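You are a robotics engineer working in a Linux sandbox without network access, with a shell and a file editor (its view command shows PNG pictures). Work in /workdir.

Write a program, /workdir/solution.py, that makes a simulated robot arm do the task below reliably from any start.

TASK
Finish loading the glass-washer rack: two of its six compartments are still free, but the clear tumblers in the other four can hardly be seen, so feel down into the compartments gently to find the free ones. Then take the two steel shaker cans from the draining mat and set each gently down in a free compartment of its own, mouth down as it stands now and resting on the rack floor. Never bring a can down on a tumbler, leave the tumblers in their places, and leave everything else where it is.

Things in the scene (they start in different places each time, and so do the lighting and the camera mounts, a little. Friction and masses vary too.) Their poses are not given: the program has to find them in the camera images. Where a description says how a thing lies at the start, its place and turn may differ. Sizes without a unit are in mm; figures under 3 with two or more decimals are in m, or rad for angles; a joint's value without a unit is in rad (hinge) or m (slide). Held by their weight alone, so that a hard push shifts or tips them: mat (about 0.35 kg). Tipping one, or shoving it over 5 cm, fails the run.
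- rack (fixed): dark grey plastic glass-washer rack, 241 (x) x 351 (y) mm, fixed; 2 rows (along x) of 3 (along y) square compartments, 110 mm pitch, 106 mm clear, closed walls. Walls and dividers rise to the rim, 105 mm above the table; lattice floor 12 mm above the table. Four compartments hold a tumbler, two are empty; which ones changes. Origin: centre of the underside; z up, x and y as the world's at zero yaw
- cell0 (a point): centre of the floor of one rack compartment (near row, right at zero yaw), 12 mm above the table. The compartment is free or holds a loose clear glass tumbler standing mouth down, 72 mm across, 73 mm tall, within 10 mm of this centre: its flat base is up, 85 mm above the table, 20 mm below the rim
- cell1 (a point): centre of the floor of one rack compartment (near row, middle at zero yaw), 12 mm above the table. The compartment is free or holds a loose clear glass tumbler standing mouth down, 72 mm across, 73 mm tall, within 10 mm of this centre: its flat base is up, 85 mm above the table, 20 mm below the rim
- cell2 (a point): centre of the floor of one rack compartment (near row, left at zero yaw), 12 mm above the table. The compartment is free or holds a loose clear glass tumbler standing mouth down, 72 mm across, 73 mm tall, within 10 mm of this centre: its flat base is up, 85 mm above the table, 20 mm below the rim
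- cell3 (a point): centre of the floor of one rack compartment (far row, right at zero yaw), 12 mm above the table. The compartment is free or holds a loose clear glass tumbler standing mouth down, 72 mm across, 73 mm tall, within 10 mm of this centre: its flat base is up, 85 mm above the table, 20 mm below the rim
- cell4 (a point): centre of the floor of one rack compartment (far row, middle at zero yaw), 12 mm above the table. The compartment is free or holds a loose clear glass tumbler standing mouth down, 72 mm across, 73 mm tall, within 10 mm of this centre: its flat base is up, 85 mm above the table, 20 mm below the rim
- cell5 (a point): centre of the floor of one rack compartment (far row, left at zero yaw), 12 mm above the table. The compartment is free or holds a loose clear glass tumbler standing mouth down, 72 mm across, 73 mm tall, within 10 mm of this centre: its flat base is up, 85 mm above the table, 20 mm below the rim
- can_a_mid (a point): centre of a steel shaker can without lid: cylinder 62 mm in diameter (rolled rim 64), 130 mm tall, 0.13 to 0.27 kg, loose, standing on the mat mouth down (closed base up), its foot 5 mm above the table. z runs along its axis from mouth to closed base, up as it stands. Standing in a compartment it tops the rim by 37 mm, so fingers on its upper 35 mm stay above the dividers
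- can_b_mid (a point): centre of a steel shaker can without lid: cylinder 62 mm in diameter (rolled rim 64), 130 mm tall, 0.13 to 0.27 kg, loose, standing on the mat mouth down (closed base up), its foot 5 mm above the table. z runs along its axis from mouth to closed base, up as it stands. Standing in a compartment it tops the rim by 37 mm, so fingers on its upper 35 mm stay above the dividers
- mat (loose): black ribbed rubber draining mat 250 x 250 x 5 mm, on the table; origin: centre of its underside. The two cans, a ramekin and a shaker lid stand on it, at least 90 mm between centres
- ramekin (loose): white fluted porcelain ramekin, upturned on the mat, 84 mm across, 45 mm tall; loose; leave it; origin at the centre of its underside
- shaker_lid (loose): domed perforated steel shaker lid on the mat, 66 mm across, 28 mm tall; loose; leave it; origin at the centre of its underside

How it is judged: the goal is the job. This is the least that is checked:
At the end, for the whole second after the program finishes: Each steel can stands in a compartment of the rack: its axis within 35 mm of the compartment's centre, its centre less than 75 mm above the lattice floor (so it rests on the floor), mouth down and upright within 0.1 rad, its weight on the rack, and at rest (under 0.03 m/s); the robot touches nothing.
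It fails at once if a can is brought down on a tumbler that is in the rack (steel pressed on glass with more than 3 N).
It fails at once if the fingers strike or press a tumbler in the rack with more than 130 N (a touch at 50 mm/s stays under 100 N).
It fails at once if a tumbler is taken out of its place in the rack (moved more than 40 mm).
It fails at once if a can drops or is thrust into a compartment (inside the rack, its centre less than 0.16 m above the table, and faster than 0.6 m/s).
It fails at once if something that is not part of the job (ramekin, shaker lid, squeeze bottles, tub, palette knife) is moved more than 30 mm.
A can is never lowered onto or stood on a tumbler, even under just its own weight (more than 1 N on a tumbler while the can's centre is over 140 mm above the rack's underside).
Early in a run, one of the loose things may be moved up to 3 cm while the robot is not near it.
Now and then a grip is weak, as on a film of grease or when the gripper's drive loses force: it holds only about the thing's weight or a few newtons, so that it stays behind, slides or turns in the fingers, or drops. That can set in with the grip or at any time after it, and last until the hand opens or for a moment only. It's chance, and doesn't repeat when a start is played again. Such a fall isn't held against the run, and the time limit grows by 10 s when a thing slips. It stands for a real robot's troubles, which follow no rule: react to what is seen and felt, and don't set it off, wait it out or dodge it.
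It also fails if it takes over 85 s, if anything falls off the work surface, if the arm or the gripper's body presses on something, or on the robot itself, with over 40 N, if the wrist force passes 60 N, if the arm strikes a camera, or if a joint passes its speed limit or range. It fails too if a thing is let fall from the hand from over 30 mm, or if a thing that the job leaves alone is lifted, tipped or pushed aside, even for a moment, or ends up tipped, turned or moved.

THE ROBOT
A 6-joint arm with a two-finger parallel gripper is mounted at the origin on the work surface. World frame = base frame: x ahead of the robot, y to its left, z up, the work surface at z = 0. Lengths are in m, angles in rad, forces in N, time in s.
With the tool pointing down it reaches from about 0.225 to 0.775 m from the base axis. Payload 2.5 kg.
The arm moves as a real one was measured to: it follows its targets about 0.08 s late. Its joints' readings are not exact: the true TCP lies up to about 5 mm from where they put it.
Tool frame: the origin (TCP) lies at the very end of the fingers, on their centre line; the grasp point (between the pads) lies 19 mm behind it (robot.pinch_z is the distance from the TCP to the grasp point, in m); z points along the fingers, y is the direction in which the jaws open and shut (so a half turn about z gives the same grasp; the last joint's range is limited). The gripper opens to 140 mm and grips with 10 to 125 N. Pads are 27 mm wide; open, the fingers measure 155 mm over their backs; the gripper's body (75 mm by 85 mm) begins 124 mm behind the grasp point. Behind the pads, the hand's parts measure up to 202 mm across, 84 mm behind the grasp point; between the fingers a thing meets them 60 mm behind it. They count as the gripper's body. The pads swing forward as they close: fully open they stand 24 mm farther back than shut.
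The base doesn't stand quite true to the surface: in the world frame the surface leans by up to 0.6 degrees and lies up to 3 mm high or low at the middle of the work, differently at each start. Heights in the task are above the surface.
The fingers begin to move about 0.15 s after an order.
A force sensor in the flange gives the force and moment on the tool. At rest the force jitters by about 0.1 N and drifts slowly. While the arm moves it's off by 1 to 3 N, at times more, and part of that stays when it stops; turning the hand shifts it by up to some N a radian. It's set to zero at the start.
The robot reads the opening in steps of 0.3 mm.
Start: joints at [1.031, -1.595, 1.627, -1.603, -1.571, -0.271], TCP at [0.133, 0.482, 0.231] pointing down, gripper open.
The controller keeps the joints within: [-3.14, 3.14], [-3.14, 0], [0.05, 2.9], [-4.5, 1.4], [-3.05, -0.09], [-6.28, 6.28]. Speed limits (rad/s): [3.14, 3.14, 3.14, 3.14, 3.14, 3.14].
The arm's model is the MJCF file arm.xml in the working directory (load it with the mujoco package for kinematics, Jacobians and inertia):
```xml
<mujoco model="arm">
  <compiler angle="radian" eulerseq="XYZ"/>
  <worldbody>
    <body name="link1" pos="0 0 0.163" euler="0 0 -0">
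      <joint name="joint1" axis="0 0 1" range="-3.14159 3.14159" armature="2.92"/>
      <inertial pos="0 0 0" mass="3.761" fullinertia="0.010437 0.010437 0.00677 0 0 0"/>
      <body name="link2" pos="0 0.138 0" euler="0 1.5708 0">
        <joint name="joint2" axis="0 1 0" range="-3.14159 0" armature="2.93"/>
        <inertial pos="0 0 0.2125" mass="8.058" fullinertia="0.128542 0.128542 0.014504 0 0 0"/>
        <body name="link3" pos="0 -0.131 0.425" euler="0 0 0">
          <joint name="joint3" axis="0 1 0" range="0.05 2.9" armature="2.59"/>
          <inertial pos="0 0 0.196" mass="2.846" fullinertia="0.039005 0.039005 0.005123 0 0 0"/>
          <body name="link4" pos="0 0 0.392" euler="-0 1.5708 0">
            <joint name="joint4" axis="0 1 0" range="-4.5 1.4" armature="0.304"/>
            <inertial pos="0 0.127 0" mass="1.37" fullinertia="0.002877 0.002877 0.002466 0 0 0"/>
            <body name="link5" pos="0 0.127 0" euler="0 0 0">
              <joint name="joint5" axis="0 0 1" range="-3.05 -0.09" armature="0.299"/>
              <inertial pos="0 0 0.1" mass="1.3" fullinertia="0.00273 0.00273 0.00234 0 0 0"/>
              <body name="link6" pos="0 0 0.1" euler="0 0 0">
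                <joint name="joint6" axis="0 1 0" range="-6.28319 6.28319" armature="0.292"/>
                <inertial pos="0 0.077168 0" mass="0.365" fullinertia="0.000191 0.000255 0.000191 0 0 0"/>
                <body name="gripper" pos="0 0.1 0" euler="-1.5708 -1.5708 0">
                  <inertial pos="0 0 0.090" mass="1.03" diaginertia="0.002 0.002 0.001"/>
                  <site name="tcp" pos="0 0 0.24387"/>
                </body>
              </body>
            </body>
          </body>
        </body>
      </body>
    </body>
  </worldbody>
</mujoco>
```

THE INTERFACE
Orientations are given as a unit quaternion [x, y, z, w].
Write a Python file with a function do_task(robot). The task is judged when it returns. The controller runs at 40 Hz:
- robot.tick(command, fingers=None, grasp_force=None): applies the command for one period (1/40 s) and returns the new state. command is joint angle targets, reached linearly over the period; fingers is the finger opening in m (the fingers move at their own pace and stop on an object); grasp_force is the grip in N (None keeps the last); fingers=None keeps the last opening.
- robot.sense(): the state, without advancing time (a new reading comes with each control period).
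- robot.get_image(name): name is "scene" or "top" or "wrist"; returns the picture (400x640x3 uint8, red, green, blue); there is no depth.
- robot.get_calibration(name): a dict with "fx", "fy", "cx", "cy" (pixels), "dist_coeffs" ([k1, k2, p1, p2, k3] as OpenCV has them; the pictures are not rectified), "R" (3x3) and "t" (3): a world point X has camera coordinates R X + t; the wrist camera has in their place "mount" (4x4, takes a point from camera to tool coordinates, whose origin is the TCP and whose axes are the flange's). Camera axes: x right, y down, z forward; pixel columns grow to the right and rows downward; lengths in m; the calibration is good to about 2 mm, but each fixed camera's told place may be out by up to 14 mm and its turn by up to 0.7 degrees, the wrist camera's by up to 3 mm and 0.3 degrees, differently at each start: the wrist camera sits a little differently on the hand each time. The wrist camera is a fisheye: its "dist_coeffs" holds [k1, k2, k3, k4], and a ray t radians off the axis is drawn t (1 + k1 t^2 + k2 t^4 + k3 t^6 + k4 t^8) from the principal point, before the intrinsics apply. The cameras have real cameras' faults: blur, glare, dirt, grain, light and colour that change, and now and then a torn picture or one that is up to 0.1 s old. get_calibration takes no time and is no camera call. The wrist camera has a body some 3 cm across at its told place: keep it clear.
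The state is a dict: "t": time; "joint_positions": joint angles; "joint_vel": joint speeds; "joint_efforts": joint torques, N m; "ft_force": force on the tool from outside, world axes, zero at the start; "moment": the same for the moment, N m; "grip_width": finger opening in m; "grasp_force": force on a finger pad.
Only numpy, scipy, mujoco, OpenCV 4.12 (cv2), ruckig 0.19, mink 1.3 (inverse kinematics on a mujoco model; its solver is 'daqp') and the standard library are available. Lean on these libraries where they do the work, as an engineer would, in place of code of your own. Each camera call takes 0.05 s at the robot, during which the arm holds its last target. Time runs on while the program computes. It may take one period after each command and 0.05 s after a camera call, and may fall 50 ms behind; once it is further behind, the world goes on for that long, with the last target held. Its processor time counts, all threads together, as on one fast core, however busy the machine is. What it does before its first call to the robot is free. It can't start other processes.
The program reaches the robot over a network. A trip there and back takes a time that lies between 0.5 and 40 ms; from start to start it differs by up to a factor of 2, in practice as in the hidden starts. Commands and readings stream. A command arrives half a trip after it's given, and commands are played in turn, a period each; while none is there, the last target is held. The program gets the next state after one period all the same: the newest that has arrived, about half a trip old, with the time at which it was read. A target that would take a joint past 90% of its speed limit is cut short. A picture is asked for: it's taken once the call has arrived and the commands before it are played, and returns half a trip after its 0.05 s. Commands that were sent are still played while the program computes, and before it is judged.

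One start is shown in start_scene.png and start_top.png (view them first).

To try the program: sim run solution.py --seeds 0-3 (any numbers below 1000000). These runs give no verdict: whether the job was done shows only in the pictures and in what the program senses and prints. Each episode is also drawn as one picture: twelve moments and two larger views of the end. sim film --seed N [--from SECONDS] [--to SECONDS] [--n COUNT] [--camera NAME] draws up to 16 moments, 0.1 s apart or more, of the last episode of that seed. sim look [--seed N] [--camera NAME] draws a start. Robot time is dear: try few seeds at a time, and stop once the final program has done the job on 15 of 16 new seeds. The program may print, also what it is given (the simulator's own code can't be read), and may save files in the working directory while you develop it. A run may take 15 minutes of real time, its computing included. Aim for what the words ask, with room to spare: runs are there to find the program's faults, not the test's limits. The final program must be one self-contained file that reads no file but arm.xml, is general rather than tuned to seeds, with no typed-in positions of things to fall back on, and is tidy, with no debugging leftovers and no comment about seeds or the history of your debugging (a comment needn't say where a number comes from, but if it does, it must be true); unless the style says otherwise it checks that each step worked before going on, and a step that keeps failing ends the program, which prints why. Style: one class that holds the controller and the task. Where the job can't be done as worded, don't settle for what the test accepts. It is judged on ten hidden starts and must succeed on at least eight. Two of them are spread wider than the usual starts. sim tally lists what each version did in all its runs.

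```bash
cd /workdir; ls -la; sim --help; sim run --help; nproc
```

View /workdir/start_scene.png

View /workdir/start_top.png

```text
total 628
drwxr-xr-x  3 agent agent   4096 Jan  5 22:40 .
drwxr-xr-x 23 root  root    4096 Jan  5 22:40 ..
-rw-r--r--  1 agent agent   1910 Jan  1  1970 arm.xml
drwxr-xr-x  2 agent agent   4096 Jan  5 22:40 pics
-rw-r--r--  1 agent agent 290346 Jan  1  1970 start_scene.png
-rw-r--r--  1 agent agent 335300 Jan  1  1970 start_top.png
usage: sim [-h] {run,look,film,tally} ...

positional arguments:
  {run,look,film,tally}

options:
  -h, --help            show this help message and exit
usage: sim run [-h] [--seeds SEEDS] [--film] program

positional arguments:
  program

options:
  -h, --help     show this help message and exit
  --seeds SEEDS
  --film
4
```

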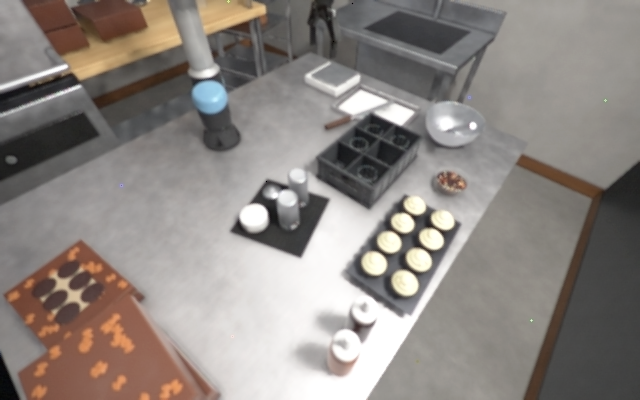

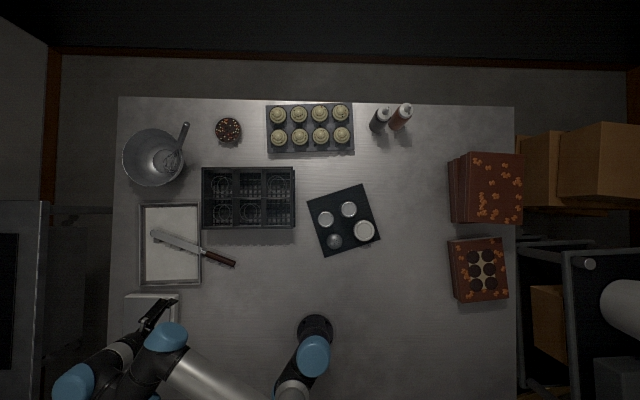

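```bash
cd /workdir; sim look --help; sim film --help; sim tally; for s in 1 2 3; do sim look --seed $s; done; ls pics; python -c "import sys;print(sys.version)"; pip list 2>/dev/null
```

```text
usage: sim look [-h] [--seed SEED] [--camera CAMERA]

options:
  -h, --help       show this help message and exit
  --seed SEED
  --camera CAMERA
usage: sim film [-h] [--seed SEED] [--from START] [--to STOP] [--n N]
                [--camera CAMERA]

options:
  -h, --help       show this help message and exit
  --seed SEED
  --from START
  --to STOP
  --n N
  --camera CAMERA
no runs yet
picture: /workdir/pics/look_1.png
picture: /workdir/pics/look_2.png
picture: /workdir/pics/look_3.png
look_1.png
look_2.png
look_3.png
3.13.15 (main, Aug  5 2026, 12:25:43) [GCC 15.3.0]
```

View /workdir/pics/look_1.png

View /workdir/pics/look_2.png

View /workdir/pics/look_3.png

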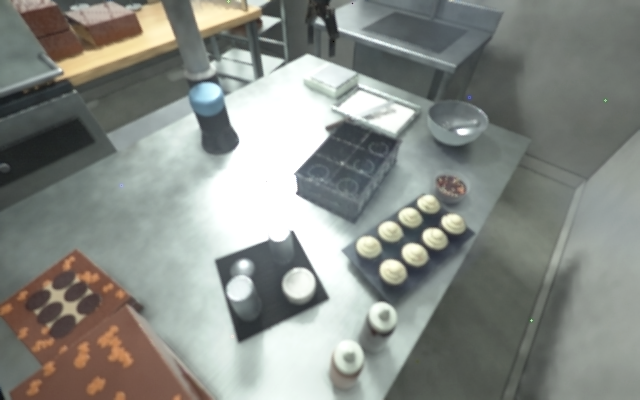

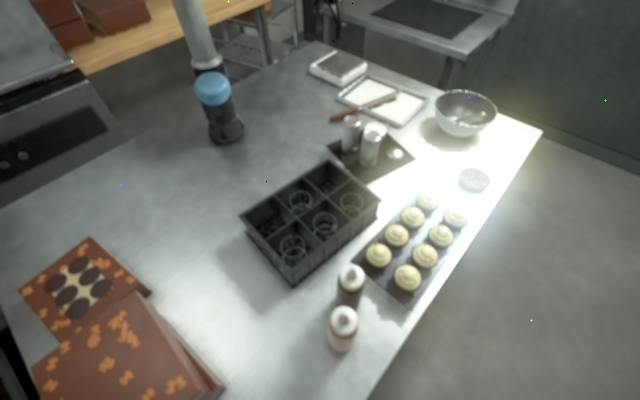

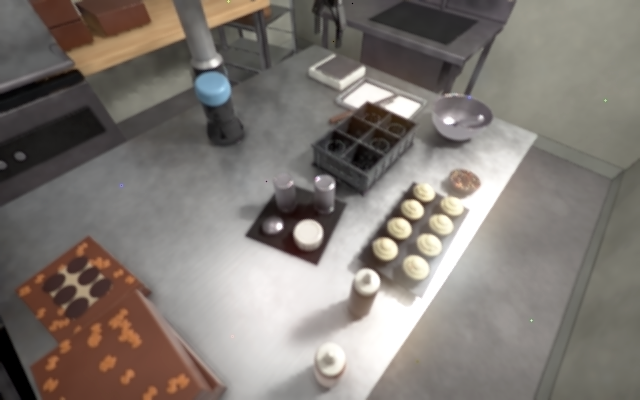

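```bash
cd /workdir; mkdir -p dev; time sim look --seed 1 --camera wrist; ls pics; for s in $(seq 0 11); do sim look --seed $s --camera top; done; ls pics
```

```text
picture: /workdir/pics/look_4.png
look_1.png
look_2.png
look_3.png
look_4.png
picture: /workdir/pics/look_5.png
picture: /workdir/pics/look_6.png
picture: /workdir/pics/look_7.png
picture: /workdir/pics/look_8.png
picture: /workdir/pics/look_9.png
picture: /workdir/pics/look_10.png
picture: /workdir/pics/look_11.png
picture: /workdir/pics/look_12.png
picture: /workdir/pics/look_13.png
picture: /workdir/pics/look_14.png
picture: /workdir/pics/look_15.png
picture: /workdir/pics/look_16.png
look_1.png
look_10.png
look_11.png
look_12.png
look_13.png
look_14.png
look_15.png
look_16.png
look_2.png
look_3.png
look_4.png
look_5.png
look_6.png
look_7.png
look_8.png
look_9.png

real	0m1.845s
user	0m0.022s
sys	0m0.011s
```

```bash
cd /workdir; python -c "
import cv2,numpy as np
im=[cv2.imread(f'pics/look_{i}.png') for i in range(5,17)]
cv2.imwrite('dev/m.png',np.vstack([np.hstack(im[i:i+3]) for i in range(0,12,3)]))"
```

View /workdir/dev/m.png

View /workdir/pics/look_4.png

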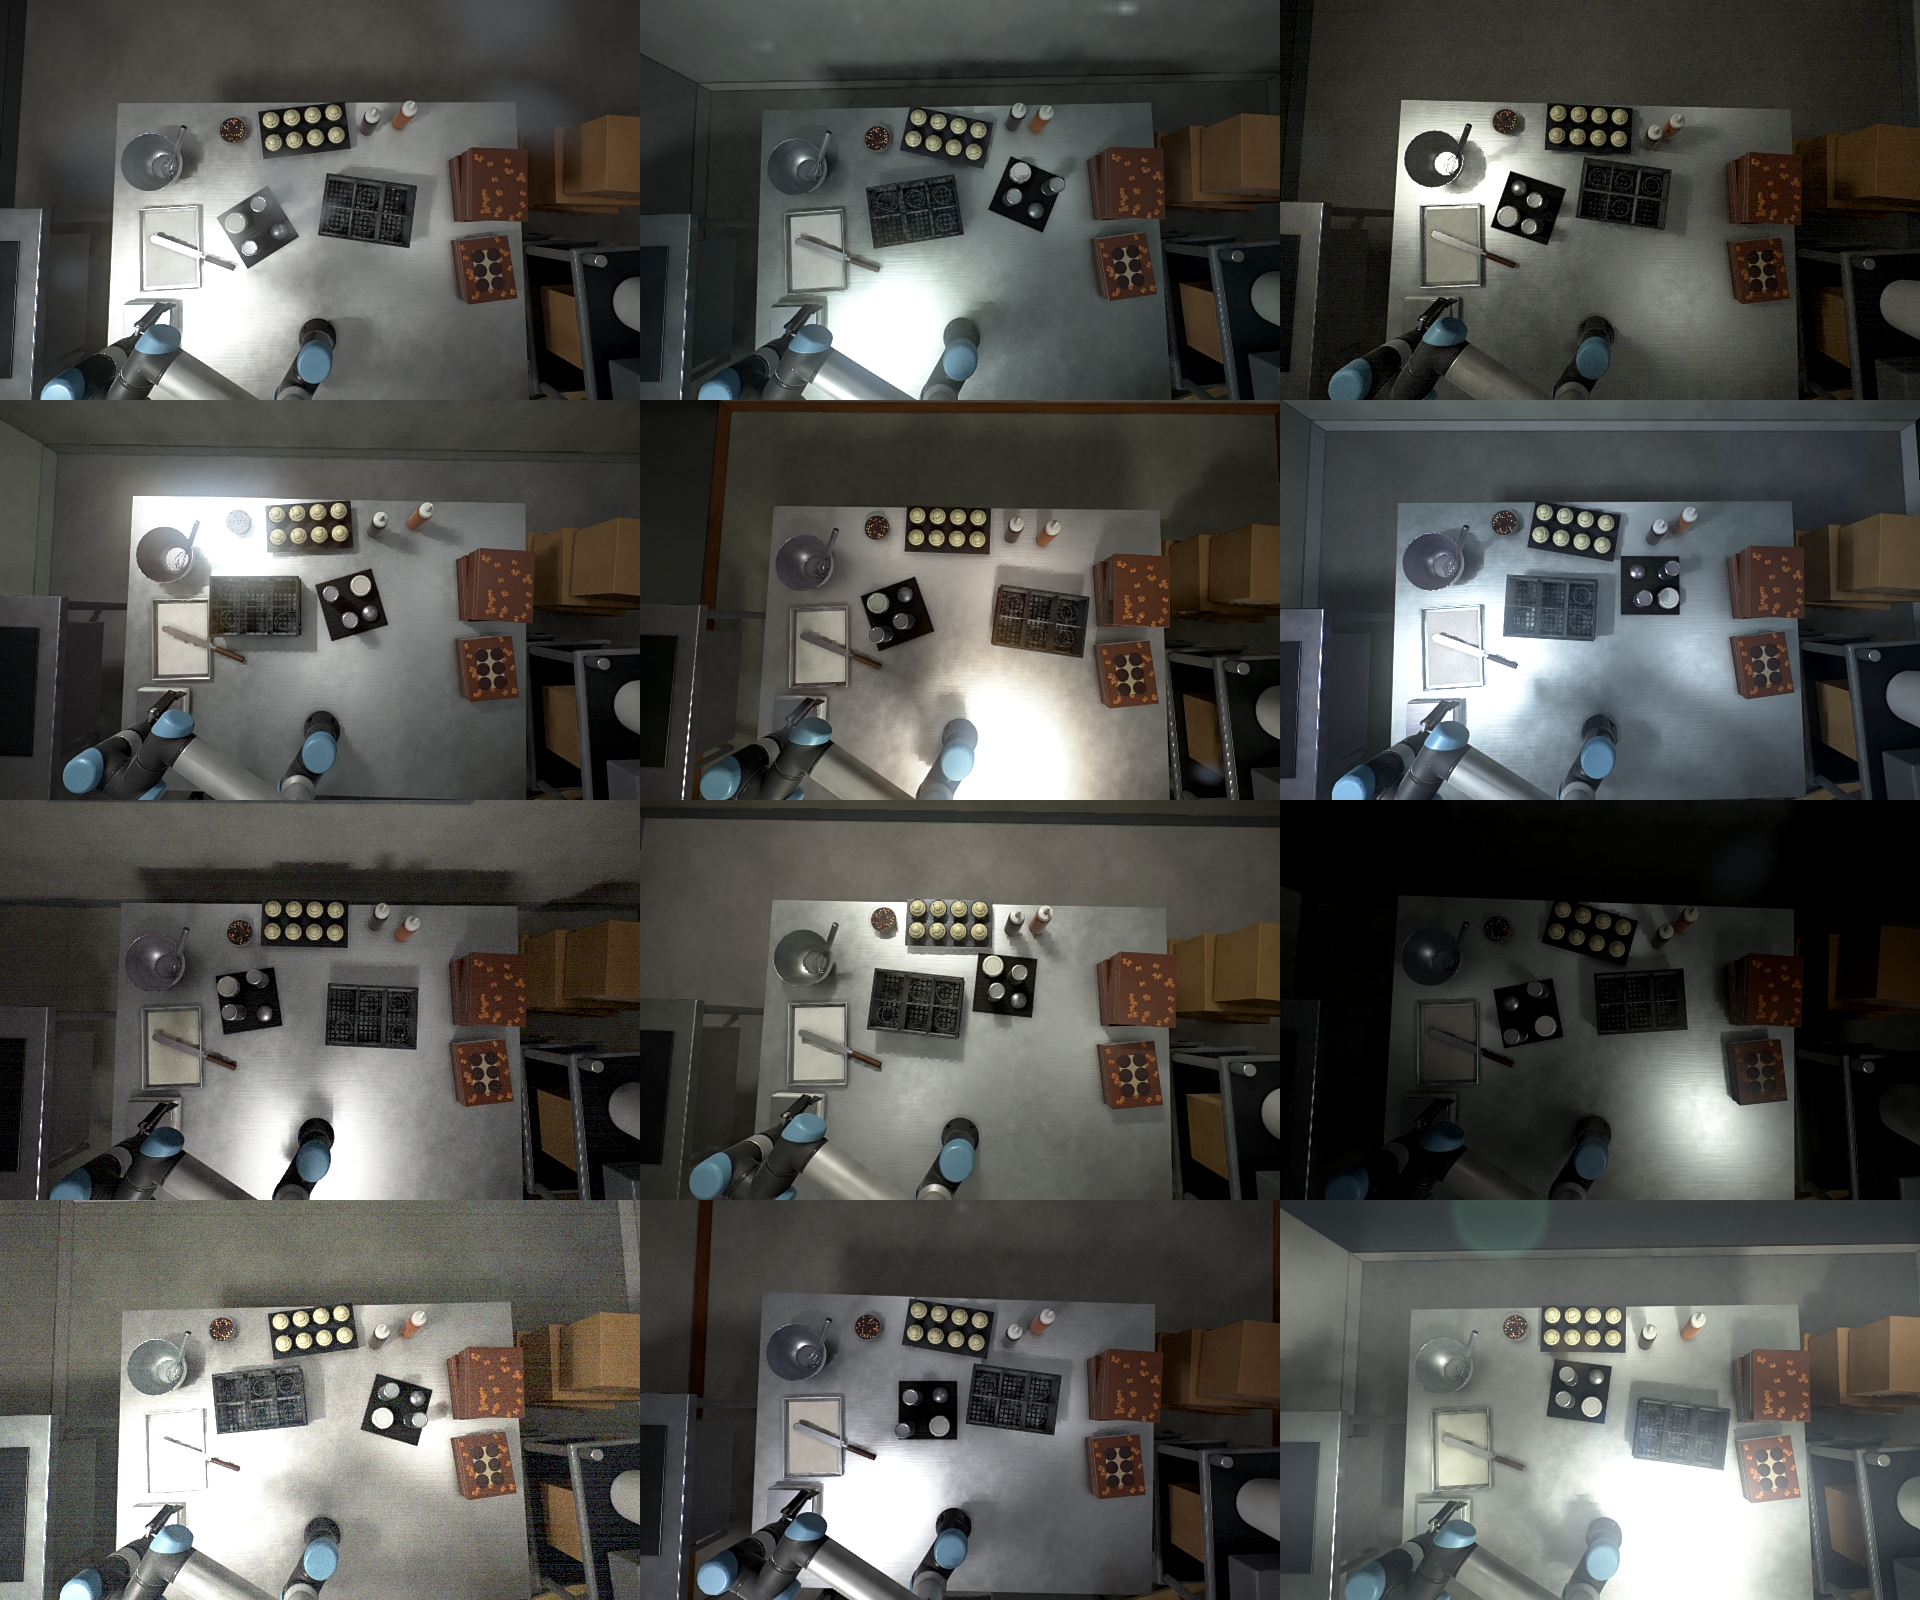

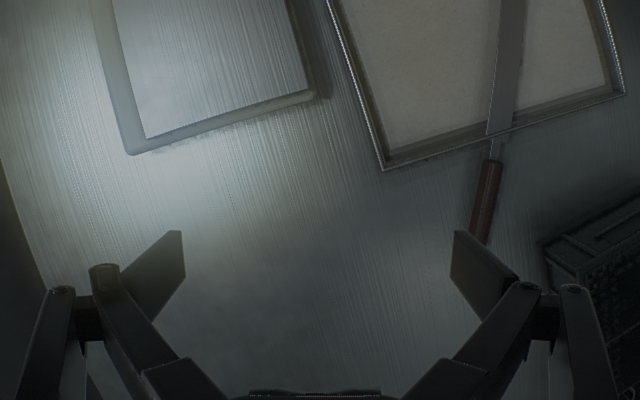

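```bash
cd /workdir; cat > dev/cal.py <<'E'
import numpy as np, pickle, mujoco, os, time
def do_task(robot):
    np.set_printoptions(precision=4,suppress=True)
    d={}
    for n in ('top','scene','wrist'):
        d[n]=(robot.get_calibration(n),robot.get_image(n)); print(n,d[n][0])
    s=robot.sense();print(s, robot.pinch_z, os.getcwd(), __file__)
    m=mujoco.MjModel.from_xml_path('arm.xml');D=mujoco.MjData(m);D.qpos[:]=s['joint_positions'];mujoco.mj_kinematics(m,D);print(D.site_xpos,D.site_xmat.reshape(3,3))
    pickle.dump(d,open('dev/cal_%d.pkl'%time.time_ns(),'wb'))
E
time sim run dev/cal.py --seeds 0; ls dev pics
```

```text
seed 0: ran (1.48 s)
  peaks (forces smoothed over 0.04 s; joint_speed as a share of its limit): {'wrist_N': 0.02, 'joint_speed': 0.0}
  printed:
    top {'fx': 290.09999999999997, 'fy': 290.09999999999997, 'cx': 326.8833333333333, 'cy': 200.46666666666667, 'dist_coeffs': array([0., 0., 0., 0., 0.]), 'R': array([[-0.013 , -0.9999, -0.004 ],
           [-0.9982,  0.0133, -0.0586],
           [ 0.0586,  0.0032, -0.9983]]), 't': array([-0.0323,  0.5612,  1.1841])}
    scene {'fx': 290.55555555555554, 'fy': 290.55555555555554, 'cx': 319.77777777777777, 'cy': 199.77777777777777, 'dist_coeffs': array([0., 0., 0., 0., 0.]), 'R': array([[ 0.7549,  0.6558,  0.0052],
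           [ 0.518 , -0.5914, -0.6179],
           [-0.4022,  0.4692, -0.7862]]), 't': array([-0.3896, -0.2483,  1.2137])}
    wrist {'fx': 419.3, 'fy': 419.0, 'cx': 319.5, 'cy': 199.5, 'dist_coeffs': array([-0.012,  0.   ,  0.   ,  0.   ]), 'mount': array([[-0.0015, -0.9762, -0.217 ,  0.0724],
           [ 1.    , -0.0014, -0.001 , -0.0014],
           [ 0.0006, -0.217 ,  0.9762, -0.2235],
           [ 0.    ,  0.    ,  0.    ,  1.    ]])}
    {'t': 0.1833, 'joint_positions': array([ 1.0307, -1.5945,  1.6272, -1.6035, -1.5708, -0.2713]), 'joint_vel': array([-0.0006, -0.002 , -0.    ,  0.0015, -0.0005,  0.0011]), 'joint_efforts': array([  0.0022, -23.0143, -23.7151,  -2.6114,  -0.0261,   0.0102]), 'ft_force': array([0.0965, 0.1524, 0.0069]), 'moment': array([ 0.0124,  0.0054, -0.019 ]), 'grasp_force': 0.0, 'grip_width': 0.140008} 0.0188 /workdir /workdir/dev/cal.py
    [[0.1328 0.482  0.2312]] [[ 0.2656  0.9641 -0.    ]
     [ 0.9641 -0.2656 -0.    ]
     [-0.     -0.     -1.    ]]
1 run
dev:
cal.py
cal_1799215195928387895.pkl
m.png

pics:
look_1.png
look_10.png
look_11.png
look_12.png
look_13.png
look_14.png
look_15.png
look_16.png
look_2.png
look_3.png
look_4.png
look_5.png
look_6.png
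look_7.png
look_8.png
look_9.png

real	0m3.808s
user	0m0.026s
sys	0m0.013s
```

```bash
cd /workdir; mkdir -p dev/top; for i in $(seq 0 11); do cp pics/look_$((i+5)).png dev/top/$i.png; done
for s in $(seq 12 71); do f=$(sim look --seed $s --camera top | sed 's/picture: //'); mv $f dev/top/$s.png; done
cat > dev/coarse.py <<'E'
import cv2,numpy as np,pickle,glob,time
cv2.setNumThreads(1)
cal=pickle.load(open(glob.glob('dev/cal_*.pkl')[0],'rb'))['top'][0]
def rot2(a): return np.array([[np.cos(a),-np.sin(a)],[np.sin(a),np.cos(a)]])
K=np.array([[cal['fx'],0,cal['cx']],[0,cal['fy'],cal['cy']],[0,0,1]]);R=cal['R'];t=cal['t'];eye=-R.T@t
def plan(img,c,yaw,z,half,res):
    n=int(round(half/res));A=np.zeros((3,3));A[:2,:2]=rot2(yaw)*res;A[:2,2]=c-rot2(yaw)@[n*res,n*res];A[2,2]=z
    H=R@A;H[:,2]+=t
    return cv2.warpPerspective(img,K@H,(2*n+1,2*n+1),flags=cv2.INTER_LINEAR|cv2.WARP_INVERSE_MAP,borderMode=cv2.BORDER_REPLICATE)
def find(g,size,h,yaws,avoid=None):
    res=.004;c=np.array([.5,0]);half=.72;n=180;best=(-9,)
    ax=(np.arange(2*n+1,dtype=np.float32)-n)*res;U=(ax[None,:],ax[:,None])
    for yaw in yaws:
        top=plan(g,c,yaw,h,half,res);bot=plan(g,c,yaw,0,half,res);e=rot2(-yaw)@(eye[:2]-c)
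        sides=[]
        for k in (0,1):
            L=int(size[1-k]/res)|1
            a,b=[cv2.blur(np.clip(cv2.Sobel(p,cv2.CV_32F,1-k,k,scale=1/8)/.10,-1,1),(1,L) if k==0 else (L,1)) for p in (top,bot)]
            for s in (-1,1):
                sides.append(np.roll(s*np.where(s*(e[k]-U[k])>0,b,a),-s*round(size[k]/2/res),1-k))
        sc=sum(sides)/4+.5*np.minimum.reduce(sides)
        X=c[0]+np.cos(yaw)*U[0]-np.sin(yaw)*U[1];Y=c[1]+np.sin(yaw)*U[0]+np.cos(yaw)*U[1]
        r=X*X+Y*Y;ok=(r>.25**2)&(r<.8**2)&(X>.1)
        if avoid is not None: ok&=(X-avoid[0])**2+(Y-avoid[1])**2>.22**2
        sc=np.where(ok,sc,-9);i=np.unravel_index(sc.argmax(),sc.shape)
        if sc[i]>best[0]:best=(sc[i],X[i],Y[i],yaw)
    return best
out=[]
for s in range(72):
    im=cv2.imread(f'dev/top/{s}.png');g=np.log(cv2.GaussianBlur(im.astype(np.float32).mean(2),(0,0),.7)+6)
    t0=time.time()
    r=find(g,(.241,.351),.105,np.radians(np.arange(-90,90,3)));m=find(g,(.25,.25),.005,np.radians(np.arange(-45,45,3)),r[1:3])
    t1=time.time()-t0
    r2=find(g,(.241,.351),.105,np.radians(np.arange(-90,90,3)),r[1:3])
    print(s,np.round(r,2),np.round(m,2),np.round(r2,2),round(t1,2))
    im=(255*(im/255)**.6).astype(np.uint8)
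    for b,sz,h in((r,(.241,.351),.105),(m,(.25,.25),0)):
        P=np.array([[1,1],[1,-1],[-1,-1],[-1,1]])*sz/2@rot2(b[3]).T+b[1:3];P=(np.c_[P,[h]*4]@R.T+t)@K.T
        cv2.polylines(im,[np.round(P[:,:2]/P[:,2:]).astype(np.int32)],True,(0,255,0) if h else (0,0,255))
    out.append(im[120:290,180:480])
cv2.imwrite('dev/m.png',np.vstack([np.hstack(out[i:i+6]) for i in range(0,72,6)]))
E
python dev/coarse.py
```

View /workdir/dev/m.png

```text
0 [ 1.5   0.52 -0.19 -0.16] [1.39 0.46 0.25 0.52] [ 0.71  0.3  -0.74  0.1 ] 0.39
1 [1.4  0.52 0.16 0.16] [ 1.33  0.58 -0.29 -0.42] [ 0.83  0.31 -0.72  0.16] 0.41
2 [ 1.39  0.59 -0.1  -0.16] [ 1.5   0.54  0.29 -0.31] [ 0.8   0.27 -0.71  0.05] 0.47
3 [1.27 0.54 0.24 0.  ] [ 1.5   0.55 -0.14  0.26] [ 0.89  0.3  -0.74  0.1 ] 0.48
4 [ 1.45  0.47 -0.32 -0.16] [1.32 0.51 0.26 0.31] [ 0.86  0.28 -0.73  0.1 ] 0.41
5 [ 1.47  0.53  0.18 -0.05] [ 1.29  0.62 -0.22  0.  ] [ 0.7   0.54 -0.06 -0.05] 0.48
6 [ 1.49  0.5  -0.21 -0.05] [1.34 0.57 0.29 0.16] [ 0.77  0.29 -0.73  0.05] 0.43
7 [ 1.46  0.55  0.16 -0.1 ] [ 1.49  0.63 -0.2  -0.1 ] [ 0.81  0.68 -0.19  1.47] 0.37
8 [ 1.48  0.55 -0.17  0.05] [1.36 0.52 0.29 0.21] [ 0.99  0.29 -0.69  0.05] 0.44
9 [1.36 0.56 0.22 0.1 ] [ 1.3   0.52 -0.33 -0.31] [ 0.63  0.32 -0.72  0.21] 0.42
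10 [ 1.25  0.56 -0.22 -0.16] [ 1.37  0.52  0.13 -0.05] [ 1.07  0.31 -0.7   0.1 ] 0.42
11 [ 0.98  0.43 -0.32 -0.16] [ 1.47  0.6   0.08 -0.16] [ 0.59  0.58  0.   -0.16] 0.52
12 [ 1.5   0.48  0.25 -0.1 ] [ 1.49  0.49 -0.12  0.21] [ 0.65  0.47 -0.05  0.26] 0.49
13 [ 1.36  0.5   0.19 -0.05] [ 1.5   0.47 -0.24 -0.21] [ 0.82  0.32 -0.73  0.1 ] 0.48
14 [1.42 0.61 0.21 0.1 ] [ 1.36  0.48 -0.32  0.1 ] [ 0.88  0.31 -0.7   0.05] 0.45
15 [ 1.45  0.52 -0.28 -0.16] [1.31 0.45 0.15 0.37] [ 0.85  0.28 -0.73  0.05] 0.46
16 [ 1.38  0.53  0.16 -0.05] [ 1.48  0.44 -0.18  0.1 ] [ 0.89  0.29 -0.74  0.1 ] 0.44
17 [ 1.47  0.53 -0.25 -0.05] [ 1.5   0.47  0.1  -0.1 ] [ 0.73  0.3  -0.73  0.16] 0.44
18 [ 1.26  0.53  0.21 -0.16] [ 1.41  0.6  -0.17 -0.16] [ 0.91  0.31 -0.73  0.1 ] 0.44
19 [ 1.48  0.56  0.14 -0.16] [ 1.45  0.47 -0.22  0.16] [ 0.68  0.78  0.03 -0.16] 0.48
20 [1.5  0.52 0.24 0.  ] [ 1.48  0.45 -0.2  -0.21] [ 0.83  0.32 -0.7   0.1 ] 0.42
21 [ 1.49  0.48 -0.22 -0.1 ] [1.5  0.54 0.31 0.  ] [ 0.64  0.51  0.05 -0.1 ] 0.47
22 [1.12 0.57 0.15 0.  ] [ 1.5   0.47 -0.25  0.05] [0.78 0.79 0.01 0.  ] 0.42
23 [ 1.39  0.5  -0.22 -0.16] [1.44 0.48 0.26 0.  ] [ 0.63  0.31 -0.72  0.05] 0.45
24 [ 1.45  0.58  0.22 -0.05] [ 1.5   0.47 -0.29 -0.1 ] [ 0.94  0.28 -0.73  0.1 ] 0.44
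25 [ 1.12  0.59 -0.2  -0.05] [ 1.36  0.6   0.16 -0.16] [0.84 0.59 0.08 0.  ] 0.42
26 [ 0.92  0.46 -0.33  0.05] [1.5  0.53 0.23 0.1 ] [ 0.83  0.3  -0.73  0.05] 0.53
27 [ 1.46  0.59  0.21 -0.1 ] [ 1.5   0.47 -0.21  0.05] [ 0.81  0.31 -0.73  0.05] 0.42
28 [ 1.4   0.43 -0.31 -0.16] [1.34 0.57 0.14 0.37] [ 0.92  0.28 -0.73  0.1 ] 0.45
29 [ 1.5   0.51 -0.24 -0.05] [ 1.32  0.46  0.2  -0.16] [ 0.67  0.47  0.24 -0.1 ] 0.44
30 [ 1.32  0.52 -0.28  0.05] [ 1.5   0.54  0.1  -0.1 ] [ 0.97  0.29 -0.71  0.1 ] 0.45
31 [ 1.48  0.52  0.26 -0.05] [ 1.49  0.51 -0.11 -0.21] [ 0.7   0.51 -0.04 -0.05] 0.44
32 [ 1.5   0.49  0.22 -0.05] [ 1.5   0.61 -0.13  0.47] [ 0.67  0.33 -0.72  0.1 ] 0.46
33 [ 1.36  0.61  0.21 -0.1 ] [ 1.46  0.58 -0.18 -0.21] [ 0.84  0.57 -0.1  -0.1 ] 0.49
34 [ 1.36  0.46 -0.24  0.  ] [ 1.4   0.58  0.24 -0.05] [ 0.82  0.29 -0.71  0.05] 0.43
35 [1.34 0.59 0.07 0.16] [ 1.5   0.51 -0.28 -0.1 ] [ 0.64  0.53 -0.15 -0.21] 0.45
36 [ 1.49  0.45 -0.28 -0.05] [ 1.5   0.53  0.12 -0.37] [ 0.59  0.44 -0.52  0.  ] 0.35
37 [1.33 0.59 0.18 0.05] [ 1.3   0.48 -0.34 -0.52] [ 0.66  0.78 -0.03 -1.57] 0.37
38 [ 1.08  0.45 -0.32  0.  ] [ 1.5   0.58  0.06 -0.42] [ 0.85  0.31 -0.73  0.05] 0.4
39 [ 1.15  0.51  0.26 -0.05] [ 1.28  0.49 -0.21  0.1 ] [ 0.78  0.31 -0.71  0.1 ] 0.43
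40 [ 1.39  0.52  0.21 -0.16] [ 1.49  0.47 -0.24 -0.26] [ 0.85  0.3  -0.74  0.16] 0.44
41 [ 1.49  0.56 -0.27  0.1 ] [ 1.46  0.61  0.1  -0.21] [0.62 0.77 0.11 1.26] 0.44
42 [ 1.48  0.59 -0.19  0.  ] [1.32 0.52 0.32 0.  ] [ 0.76  0.3  -0.68  0.05] 0.39
43 [ 1.5   0.51 -0.27  0.05] [1.5  0.63 0.22 0.  ] [ 0.75  0.57 -0.56  0.05] 0.39
44 [ 1.22  0.53 -0.29  0.16] [1.49 0.5  0.18 0.  ] [ 0.82  0.32 -0.73  0.16] 0.39
45 [ 1.48  0.49 -0.33  0.1 ] [1.46 0.54 0.17 0.05] [ 0.79  0.6   0.15 -1.57] 0.4
46 [ 1.47  0.57 -0.14  0.05] [1.31 0.49 0.22 0.1 ] [ 1.08  0.34 -0.72  0.16] 0.38
47 [ 1.5   0.51 -0.21 -0.1 ] [ 1.28  0.54  0.27 -0.05] [ 0.75  0.33 -0.73  0.16] 0.42
48 [ 1.49  0.56 -0.29  0.  ] [1.48 0.58 0.09 0.  ] [0.99 0.57 0.01 0.  ] 0.38
49 [ 1.5   0.53 -0.27  0.05] [ 1.49  0.61  0.13 -0.1 ] [0.7  0.75 0.04 0.  ] 0.41
50 [ 1.49  0.53 -0.17  0.1 ] [1.5  0.53 0.2  0.31] [ 1.02  0.3  -0.7   0.1 ] 0.43
51 [ 1.41  0.56  0.23 -0.1 ] [ 1.44  0.53 -0.17  0.52] [ 1.09  0.29 -0.71  0.1 ] 0.4
52 [ 1.49  0.54  0.25 -0.16] [ 1.44  0.51 -0.31 -0.63] [0.75 0.3  0.65 0.  ] 0.39
53 [1.49 0.63 0.11 0.16] [ 1.34  0.48 -0.27  0.  ] [0.65 0.31 0.68 0.1 ] 0.41
54 [1.48 0.5  0.13 0.  ] [ 1.49  0.53 -0.26  0.05] [ 0.83  0.33 -0.72  0.16] 0.43
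55 [ 1.44  0.53  0.22 -0.1 ] [ 1.48  0.47 -0.16  0.05] [ 1.09  0.32 -0.71  0.1 ] 0.49
56 [ 1.12  0.51 -0.13  0.1 ] [1.28 0.54 0.29 0.37] [ 0.82  0.33 -0.71  0.16] 0.46
57 [ 1.49  0.5  -0.33 -0.05] [ 1.5   0.54  0.09 -0.21] [ 0.88  0.52 -0.05 -0.05] 0.46
58 [ 1.39  0.53  0.03 -0.1 ] [ 1.31  0.38 -0.31 -0.21] [ 0.87  0.77  0.01 -0.1 ] 0.39
59 [ 1.07  0.61  0.19 -0.05] [ 1.5   0.56 -0.21  0.37] [ 0.75  0.37  0.62 -1.57] 0.41
60 [1.36 0.55 0.14 0.1 ] [ 1.35  0.61 -0.21  0.16] [ 0.98  0.31 -0.72  0.05] 0.49
61 [1.45 0.55 0.16 0.05] [ 1.5   0.48 -0.31 -0.26] [ 0.7   0.29 -0.73  0.1 ] 0.45
62 [ 1.39  0.54  0.25 -0.05] [ 1.39  0.49 -0.12  0.26] [ 0.8   0.32 -0.71  0.1 ] 0.51
63 [1.5  0.54 0.25 0.  ] [ 1.5   0.55 -0.11 -0.21] [ 0.74  0.37  0.56 -1.52] 0.49
64 [ 1.48  0.55  0.22 -0.05] [ 1.5   0.65 -0.13  0.05] [ 0.67  0.63 -0.06  0.  ] 0.45
65 [ 1.5   0.58  0.22 -0.1 ] [ 1.5   0.51 -0.16  0.16] [ 0.89  0.28 -0.7   0.05] 0.44
66 [1.49 0.54 0.14 0.  ] [ 1.5   0.66 -0.24  0.16] [ 0.8   0.3  -0.74  0.1 ] 0.48
67 [ 1.5   0.54  0.21 -0.1 ] [ 1.5   0.6  -0.18  0.26] [ 0.78  0.56 -0.04  0.21] 0.48
68 [ 1.5   0.54 -0.26  0.05] [1.31 0.54 0.21 0.21] [ 0.71  0.69  0.22 -1.36] 0.47
69 [ 1.01  0.52 -0.3   0.  ] [1.49 0.46 0.23 0.26] [ 0.9   0.29 -0.73  0.05] 0.46
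70 [ 1.48  0.57 -0.2   0.1 ] [ 1.34  0.54  0.18 -0.1 ] [ 0.94  0.31 -0.71  0.05] 0.45
71 [ 1.39  0.44 -0.32  0.05] [ 1.42  0.48  0.25 -0.21] [ 0.72  0.31 -0.74  0.1 ] 0.47
```

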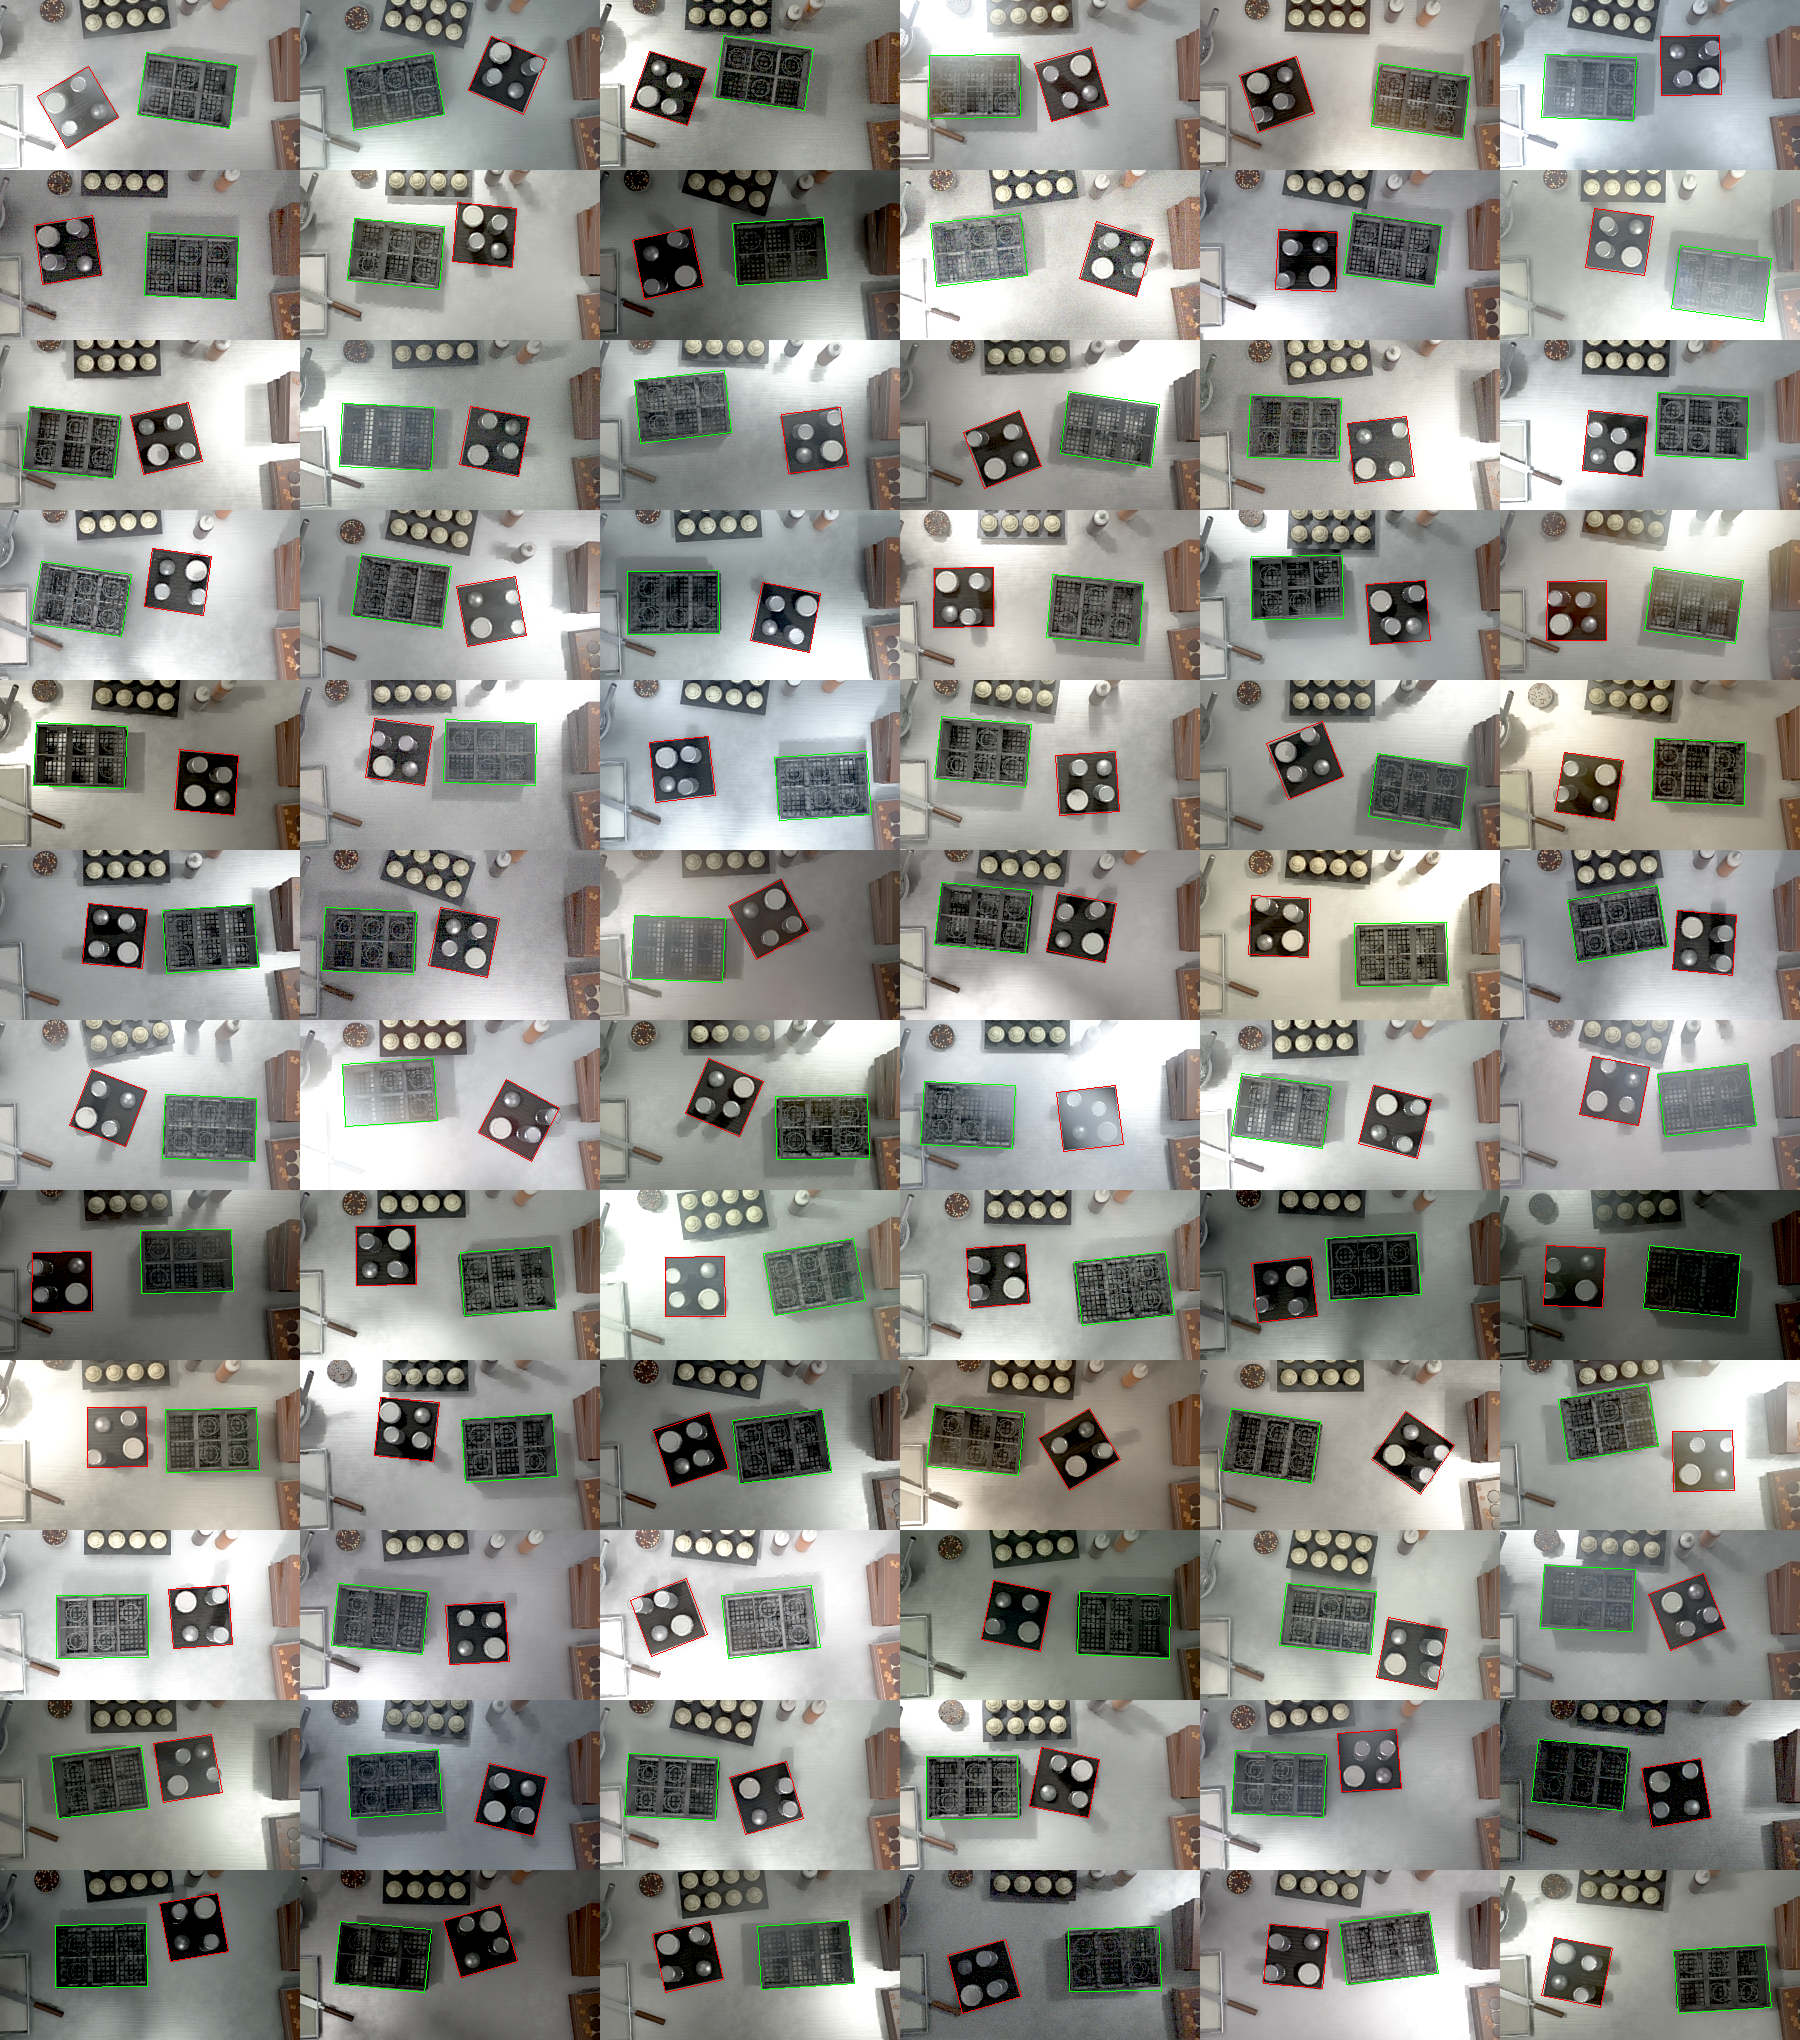

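```bash
cd /workdir; cat > dev/base.py <<'E'
import cv2, mink, mujoco, numpy as np, ruckig, pickle, time
from scipy.spatial.transform import Rotation
cv2.setNumThreads(1)
DT=1/40
def rot2(a): return np.array([[np.cos(a),-np.sin(a)],[np.sin(a),np.cos(a)]])
def down(a): return np.array([[np.cos(a),np.sin(a),0],[np.sin(a),-np.cos(a),0],[0,0,-1.]])
class B:
    def __init__(s,robot):
        s.robot=robot;s.model=mujoco.MjModel.from_xml_path('arm.xml');s.data=mujoco.MjData(s.model)
        s.cfg=mink.Configuration(s.model);s.task=mink.FrameTask('tcp','site',1.,.3)
        s.state=robot.sense();s.q=np.array(s.state['joint_positions']);s.pos,s.rot=s.fk(s.q);s.log=[];s.pics=[];s.tag=''
    def fk(s,q):
        s.data.qpos[:]=q;mujoco.mj_kinematics(s.model,s.data);return s.data.site_xpos[0].copy(),s.data.site_xmat[0].reshape(3,3).copy()
    def ik(s,p,R):
        s.cfg.update(s.q);s.task.set_target(mink.SE3.from_rotation_and_translation(mink.SO3.from_matrix(R),p))
        for _ in range(3): s.cfg.integrate_inplace(mink.solve_ik(s.cfg,[s.task],1.,'daqp',damping=1e-6),1.)
        return s.cfg.q.copy()
    def tick(s,**k):
        s.state=st=s.robot.tick(s.q,**k);s.log.append((s.tag,st['t'],*s.pos,*s.fk(st['joint_positions'])[0],*st['ft_force'],st['grip_width'],st['grasp_force']))
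    def wait(s,t):
        for _ in range(round(t/DT)):s.tick()
    def move(s,p,R=None,v=.5,a=1.5,stop=None):
        p=np.array(p,float);R=s.rot if R is None else R;p0,R0=s.pos,s.rot;w=Rotation.from_matrix(R@R0.T).as_rotvec()
        L=max(np.linalg.norm(p-p0),.3*np.linalg.norm(w),1e-6)
        i=ruckig.InputParameter(1);i.target_position=[L];i.max_velocity=[v];i.max_acceleration=[a];i.max_jerk=[10*a];i.current_position=[0]
        tr=ruckig.Trajectory(1);ruckig.Ruckig(1).calculate(i,tr)
        for t in np.arange(DT,tr.duration+DT,DT):
            u=tr.at_time(min(t,tr.duration))[0][0]/L;s.pos=p0+u*(p-p0);s.rot=Rotation.from_rotvec(u*w).as_matrix()@R0;s.q=s.ik(s.pos,s.rot);s.tick()
            if stop and stop():return True
    def snap(s,n,tag):
        im=[s.robot.get_image(n) for _ in range(3)];s.tick();s.pics.append((tag,n,im,s.robot.get_calibration(n),s.fk(s.state['joint_positions'])));return np.median(im,0)
def do_task(robot):
    global K,R,t,eye
    b=B(robot);im=b.snap('top','top');b.snap('scene','scene');cal=robot.get_calibration('top')
    K=np.array([[cal['fx'],0,cal['cx']],[0,cal['fy'],cal['cy']],[0,0,1]]);R=cal['R'];t=cal['t'];eye=-R.T@t
    g=np.log(cv2.GaussianBlur(im.astype(np.float32).mean(2),(0,0),.7)+6)
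    r=find(g,(.241,.351),.105,np.radians(np.arange(-45,45,3)));m=find(g,(.25,.25),.005,np.radians(np.arange(-45,45,3)),r[1:3])
    print(r,m)
    b.move([r[1],r[2],.32],down(r[3]));b.wait(.35);b.snap('wrist','rack')
    for dy in (-.06,.06):
        b.move([m[1]-.01,m[2]+dy,.27],down(0));b.wait(.35);b.snap('wrist','mat')
    if PROBE:
        b.tick(fingers=0,grasp_force=30)
        for k in range(3):
            c=np.array(r[1:3])+rot2(r[3])@[-.055,.11*(k-1)]
            b.tag='';b.move([*c,max(b.pos[2],.13)],down(r[3]));b.move([*c,.102],v=.2);b.tag=f'p{k}';b.wait(.3);f0=b.state['ft_force'][2]
            print(b.move([*c,.068],v=.015,stop=lambda:b.state['ft_force'][2]-f0>4));b.move([*c,.13],v=.2);b.wait(.3);b.snap('wrist','cell')
    pickle.dump((b.pics,b.log,r,m),open('dev/d_%.3f_%.3f.pkl'%r[1:3],'wb'))
E
sed -n '/^def plan/,/return best/p' dev/coarse.py >> dev/base.py
(cat dev/base.py; echo PROBE=1) > dev/c1.py; (cat dev/base.py; echo PROBE=0) > dev/c0.py
sim run dev/c1.py --seeds 0-1; sim run dev/c0.py --seeds 8-11;  sim run dev/c0.py --seeds 37-39; ls dev
```

```text
seed 0: ran (19.25 s, 0.31 s of it while the program computed)
  peaks (forces smoothed over 0.04 s; joint_speed as a share of its limit): {'wrist_N': 18.26, 'joint_speed': 0.46}
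  printed:
    (np.float32(1.5), np.float64(0.5179993600090596), np.float64(-0.1931942707787419), np.float64(-0.15707963267948966)) (np.float32(1.3783897), np.float64(0.456210236804098), np.float64(0.2518461086541988), np.float64(0.5235987755982988))
    True
    True
    True
seed 1: ran (21.4 s, 0.33 s of it while the program computed)
  peaks (forces smoothed over 0.04 s; joint_speed as a share of its limit): {'wrist_N': 16.65, 'joint_speed': 0.35}
  printed:
    (np.float32(1.4852645), np.float64(0.5061471016586069), np.float64(0.19131705747332367), np.float64(0.15707963267948966)) (np.float32(1.3200248), np.float64(0.5713019462341046), np.float64(-0.2725656680595241), np.float64(-0.4188790204786391))
    True
    None
    None
seed 0 drawn, picture: /workdir/pics/film_3_0.png
seed 1 drawn, picture: /workdir/pics/film_3_1.png
2 run
seed 8: ran (7.77 s, 0.4 s of it while the program computed)
  peaks (forces smoothed over 0.04 s; joint_speed as a share of its limit): {'wrist_N': 2.1, 'joint_speed': 0.44}
  printed:
    (np.float32(1.4913576), np.float64(0.5495750009648085), np.float64(-0.18165441123482662), np.float64(0.05235987755982989)) (np.float32(1.3953017), np.float64(0.4952841756634876), np.float64(0.28033153505232977), np.float64(0.2617993877991494))
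seed 9: ran (7.56 s, 0.36 s of it while the program computed)
  peaks (forces smoothed over 0.04 s; joint_speed as a share of its limit): {'wrist_N': 2.1, 'joint_speed': 0.32}
  printed:
    (np.float32(1.4040728), np.float64(0.5797319825375102), np.float64(0.2364969686508719), np.float64(0.05235987755982989)) (np.float32(1.3163649), np.float64(0.5239898407004341), np.float64(-0.32743930897929696), np.float64(-0.3141592653589793))
seed 10: ran (7.5 s, 0.31 s of it while the program computed)
  peaks (forces smoothed over 0.04 s; joint_speed as a share of its limit): {'wrist_N': 2.1, 'joint_speed': 0.46}
  printed:
    (np.float32(1.4935861), np.float64(0.5370931674417524), np.float64(-0.2210884430169652), np.float64(-0.10471975511965978)) (np.float32(1.3333559), np.float64(0.4839999992400408), np.float64(0.13199999928474426), np.float64(0.0))
seed 11: ran (7.78 s, 0.36 s of it while the program computed)
  peaks (forces smoothed over 0.04 s; joint_speed as a share of its limit): {'wrist_N': 2.1, 'joint_speed': 0.59}
  printed:
    (np.float32(1.2840397), np.float64(0.4104334312237531), np.float64(-0.30980291231684315), np.float64(-0.15707963267948966)) (np.float32(1.4897212), np.float64(0.5846834714357704), np.float64(0.09998355336032518), np.float64(-0.15707963267948966))
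seed 8 drawn, picture: /workdir/pics/film_7_8.png
seed 9 drawn, picture: /workdir/pics/film_7_9.png
seed 10 drawn, picture: /workdir/pics/film_7_10.png
seed 11 drawn, picture: /workdir/pics/film_7_11.png
4 run
seed 37: ran (7.56 s, 0.34 s of it while the program computed)
  peaks (forces smoothed over 0.04 s; joint_speed as a share of its limit): {'wrist_N': 2.1, 'joint_speed': 0.33}
  printed:
    (np.float32(1.361191), np.float64(0.5973848011465109), np.float64(0.20537819334791554), np.float64(0.05235987755982989)) (np.float32(1.3070471), np.float64(0.48670765423726126), np.float64(-0.3110230356173926), np.float64(-0.5235987755982988))
seed 38: ran (7.6 s, 0.28 s of it while the program computed)
  peaks (forces smoothed over 0.04 s; joint_speed as a share of its limit): {'wrist_N': 2.1, 'joint_speed': 0.55}
  printed:
    (np.float32(1.164785), np.float64(0.43959559360628103), np.float64(-0.2995718790333221), np.float64(0.05235987755982989)) (np.float32(1.5), np.float64(0.5522075550551236), np.float64(0.09135847889388542), np.float64(-0.3665191429188092))
seed 39: ran (7.25 s, 0.32 s of it while the program computed)
  peaks (forces smoothed over 0.04 s; joint_speed as a share of its limit): {'wrist_N': 2.1, 'joint_speed': 0.35}
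  printed:
    (np.float32(1.436889), np.float64(0.4940534445137274), np.float64(0.2686794411797434), np.float64(-0.05235987755982989)) (np.float32(1.3452984), np.float64(0.4792372964878973), np.float64(-0.22339408336324282), np.float64(0.10471975511965978))
seed 37 drawn, picture: /workdir/pics/film_10_37.png
seed 38 drawn, picture: /workdir/pics/film_10_38.png
seed 39 drawn, picture: /workdir/pics/film_10_39.png
3 run
base.py
c0.py
c1.py
cal.py
cal_1799215195928387895.pkl
coarse.py
d_0.410_-0.310.pkl
d_0.440_-0.300.pkl
d_0.494_0.269.pkl
d_0.506_0.191.pkl
d_0.518_-0.193.pkl
d_0.537_-0.221.pkl
d_0.550_-0.182.pkl
d_0.580_0.236.pkl
d_0.597_0.205.pkl
m.png
top
```

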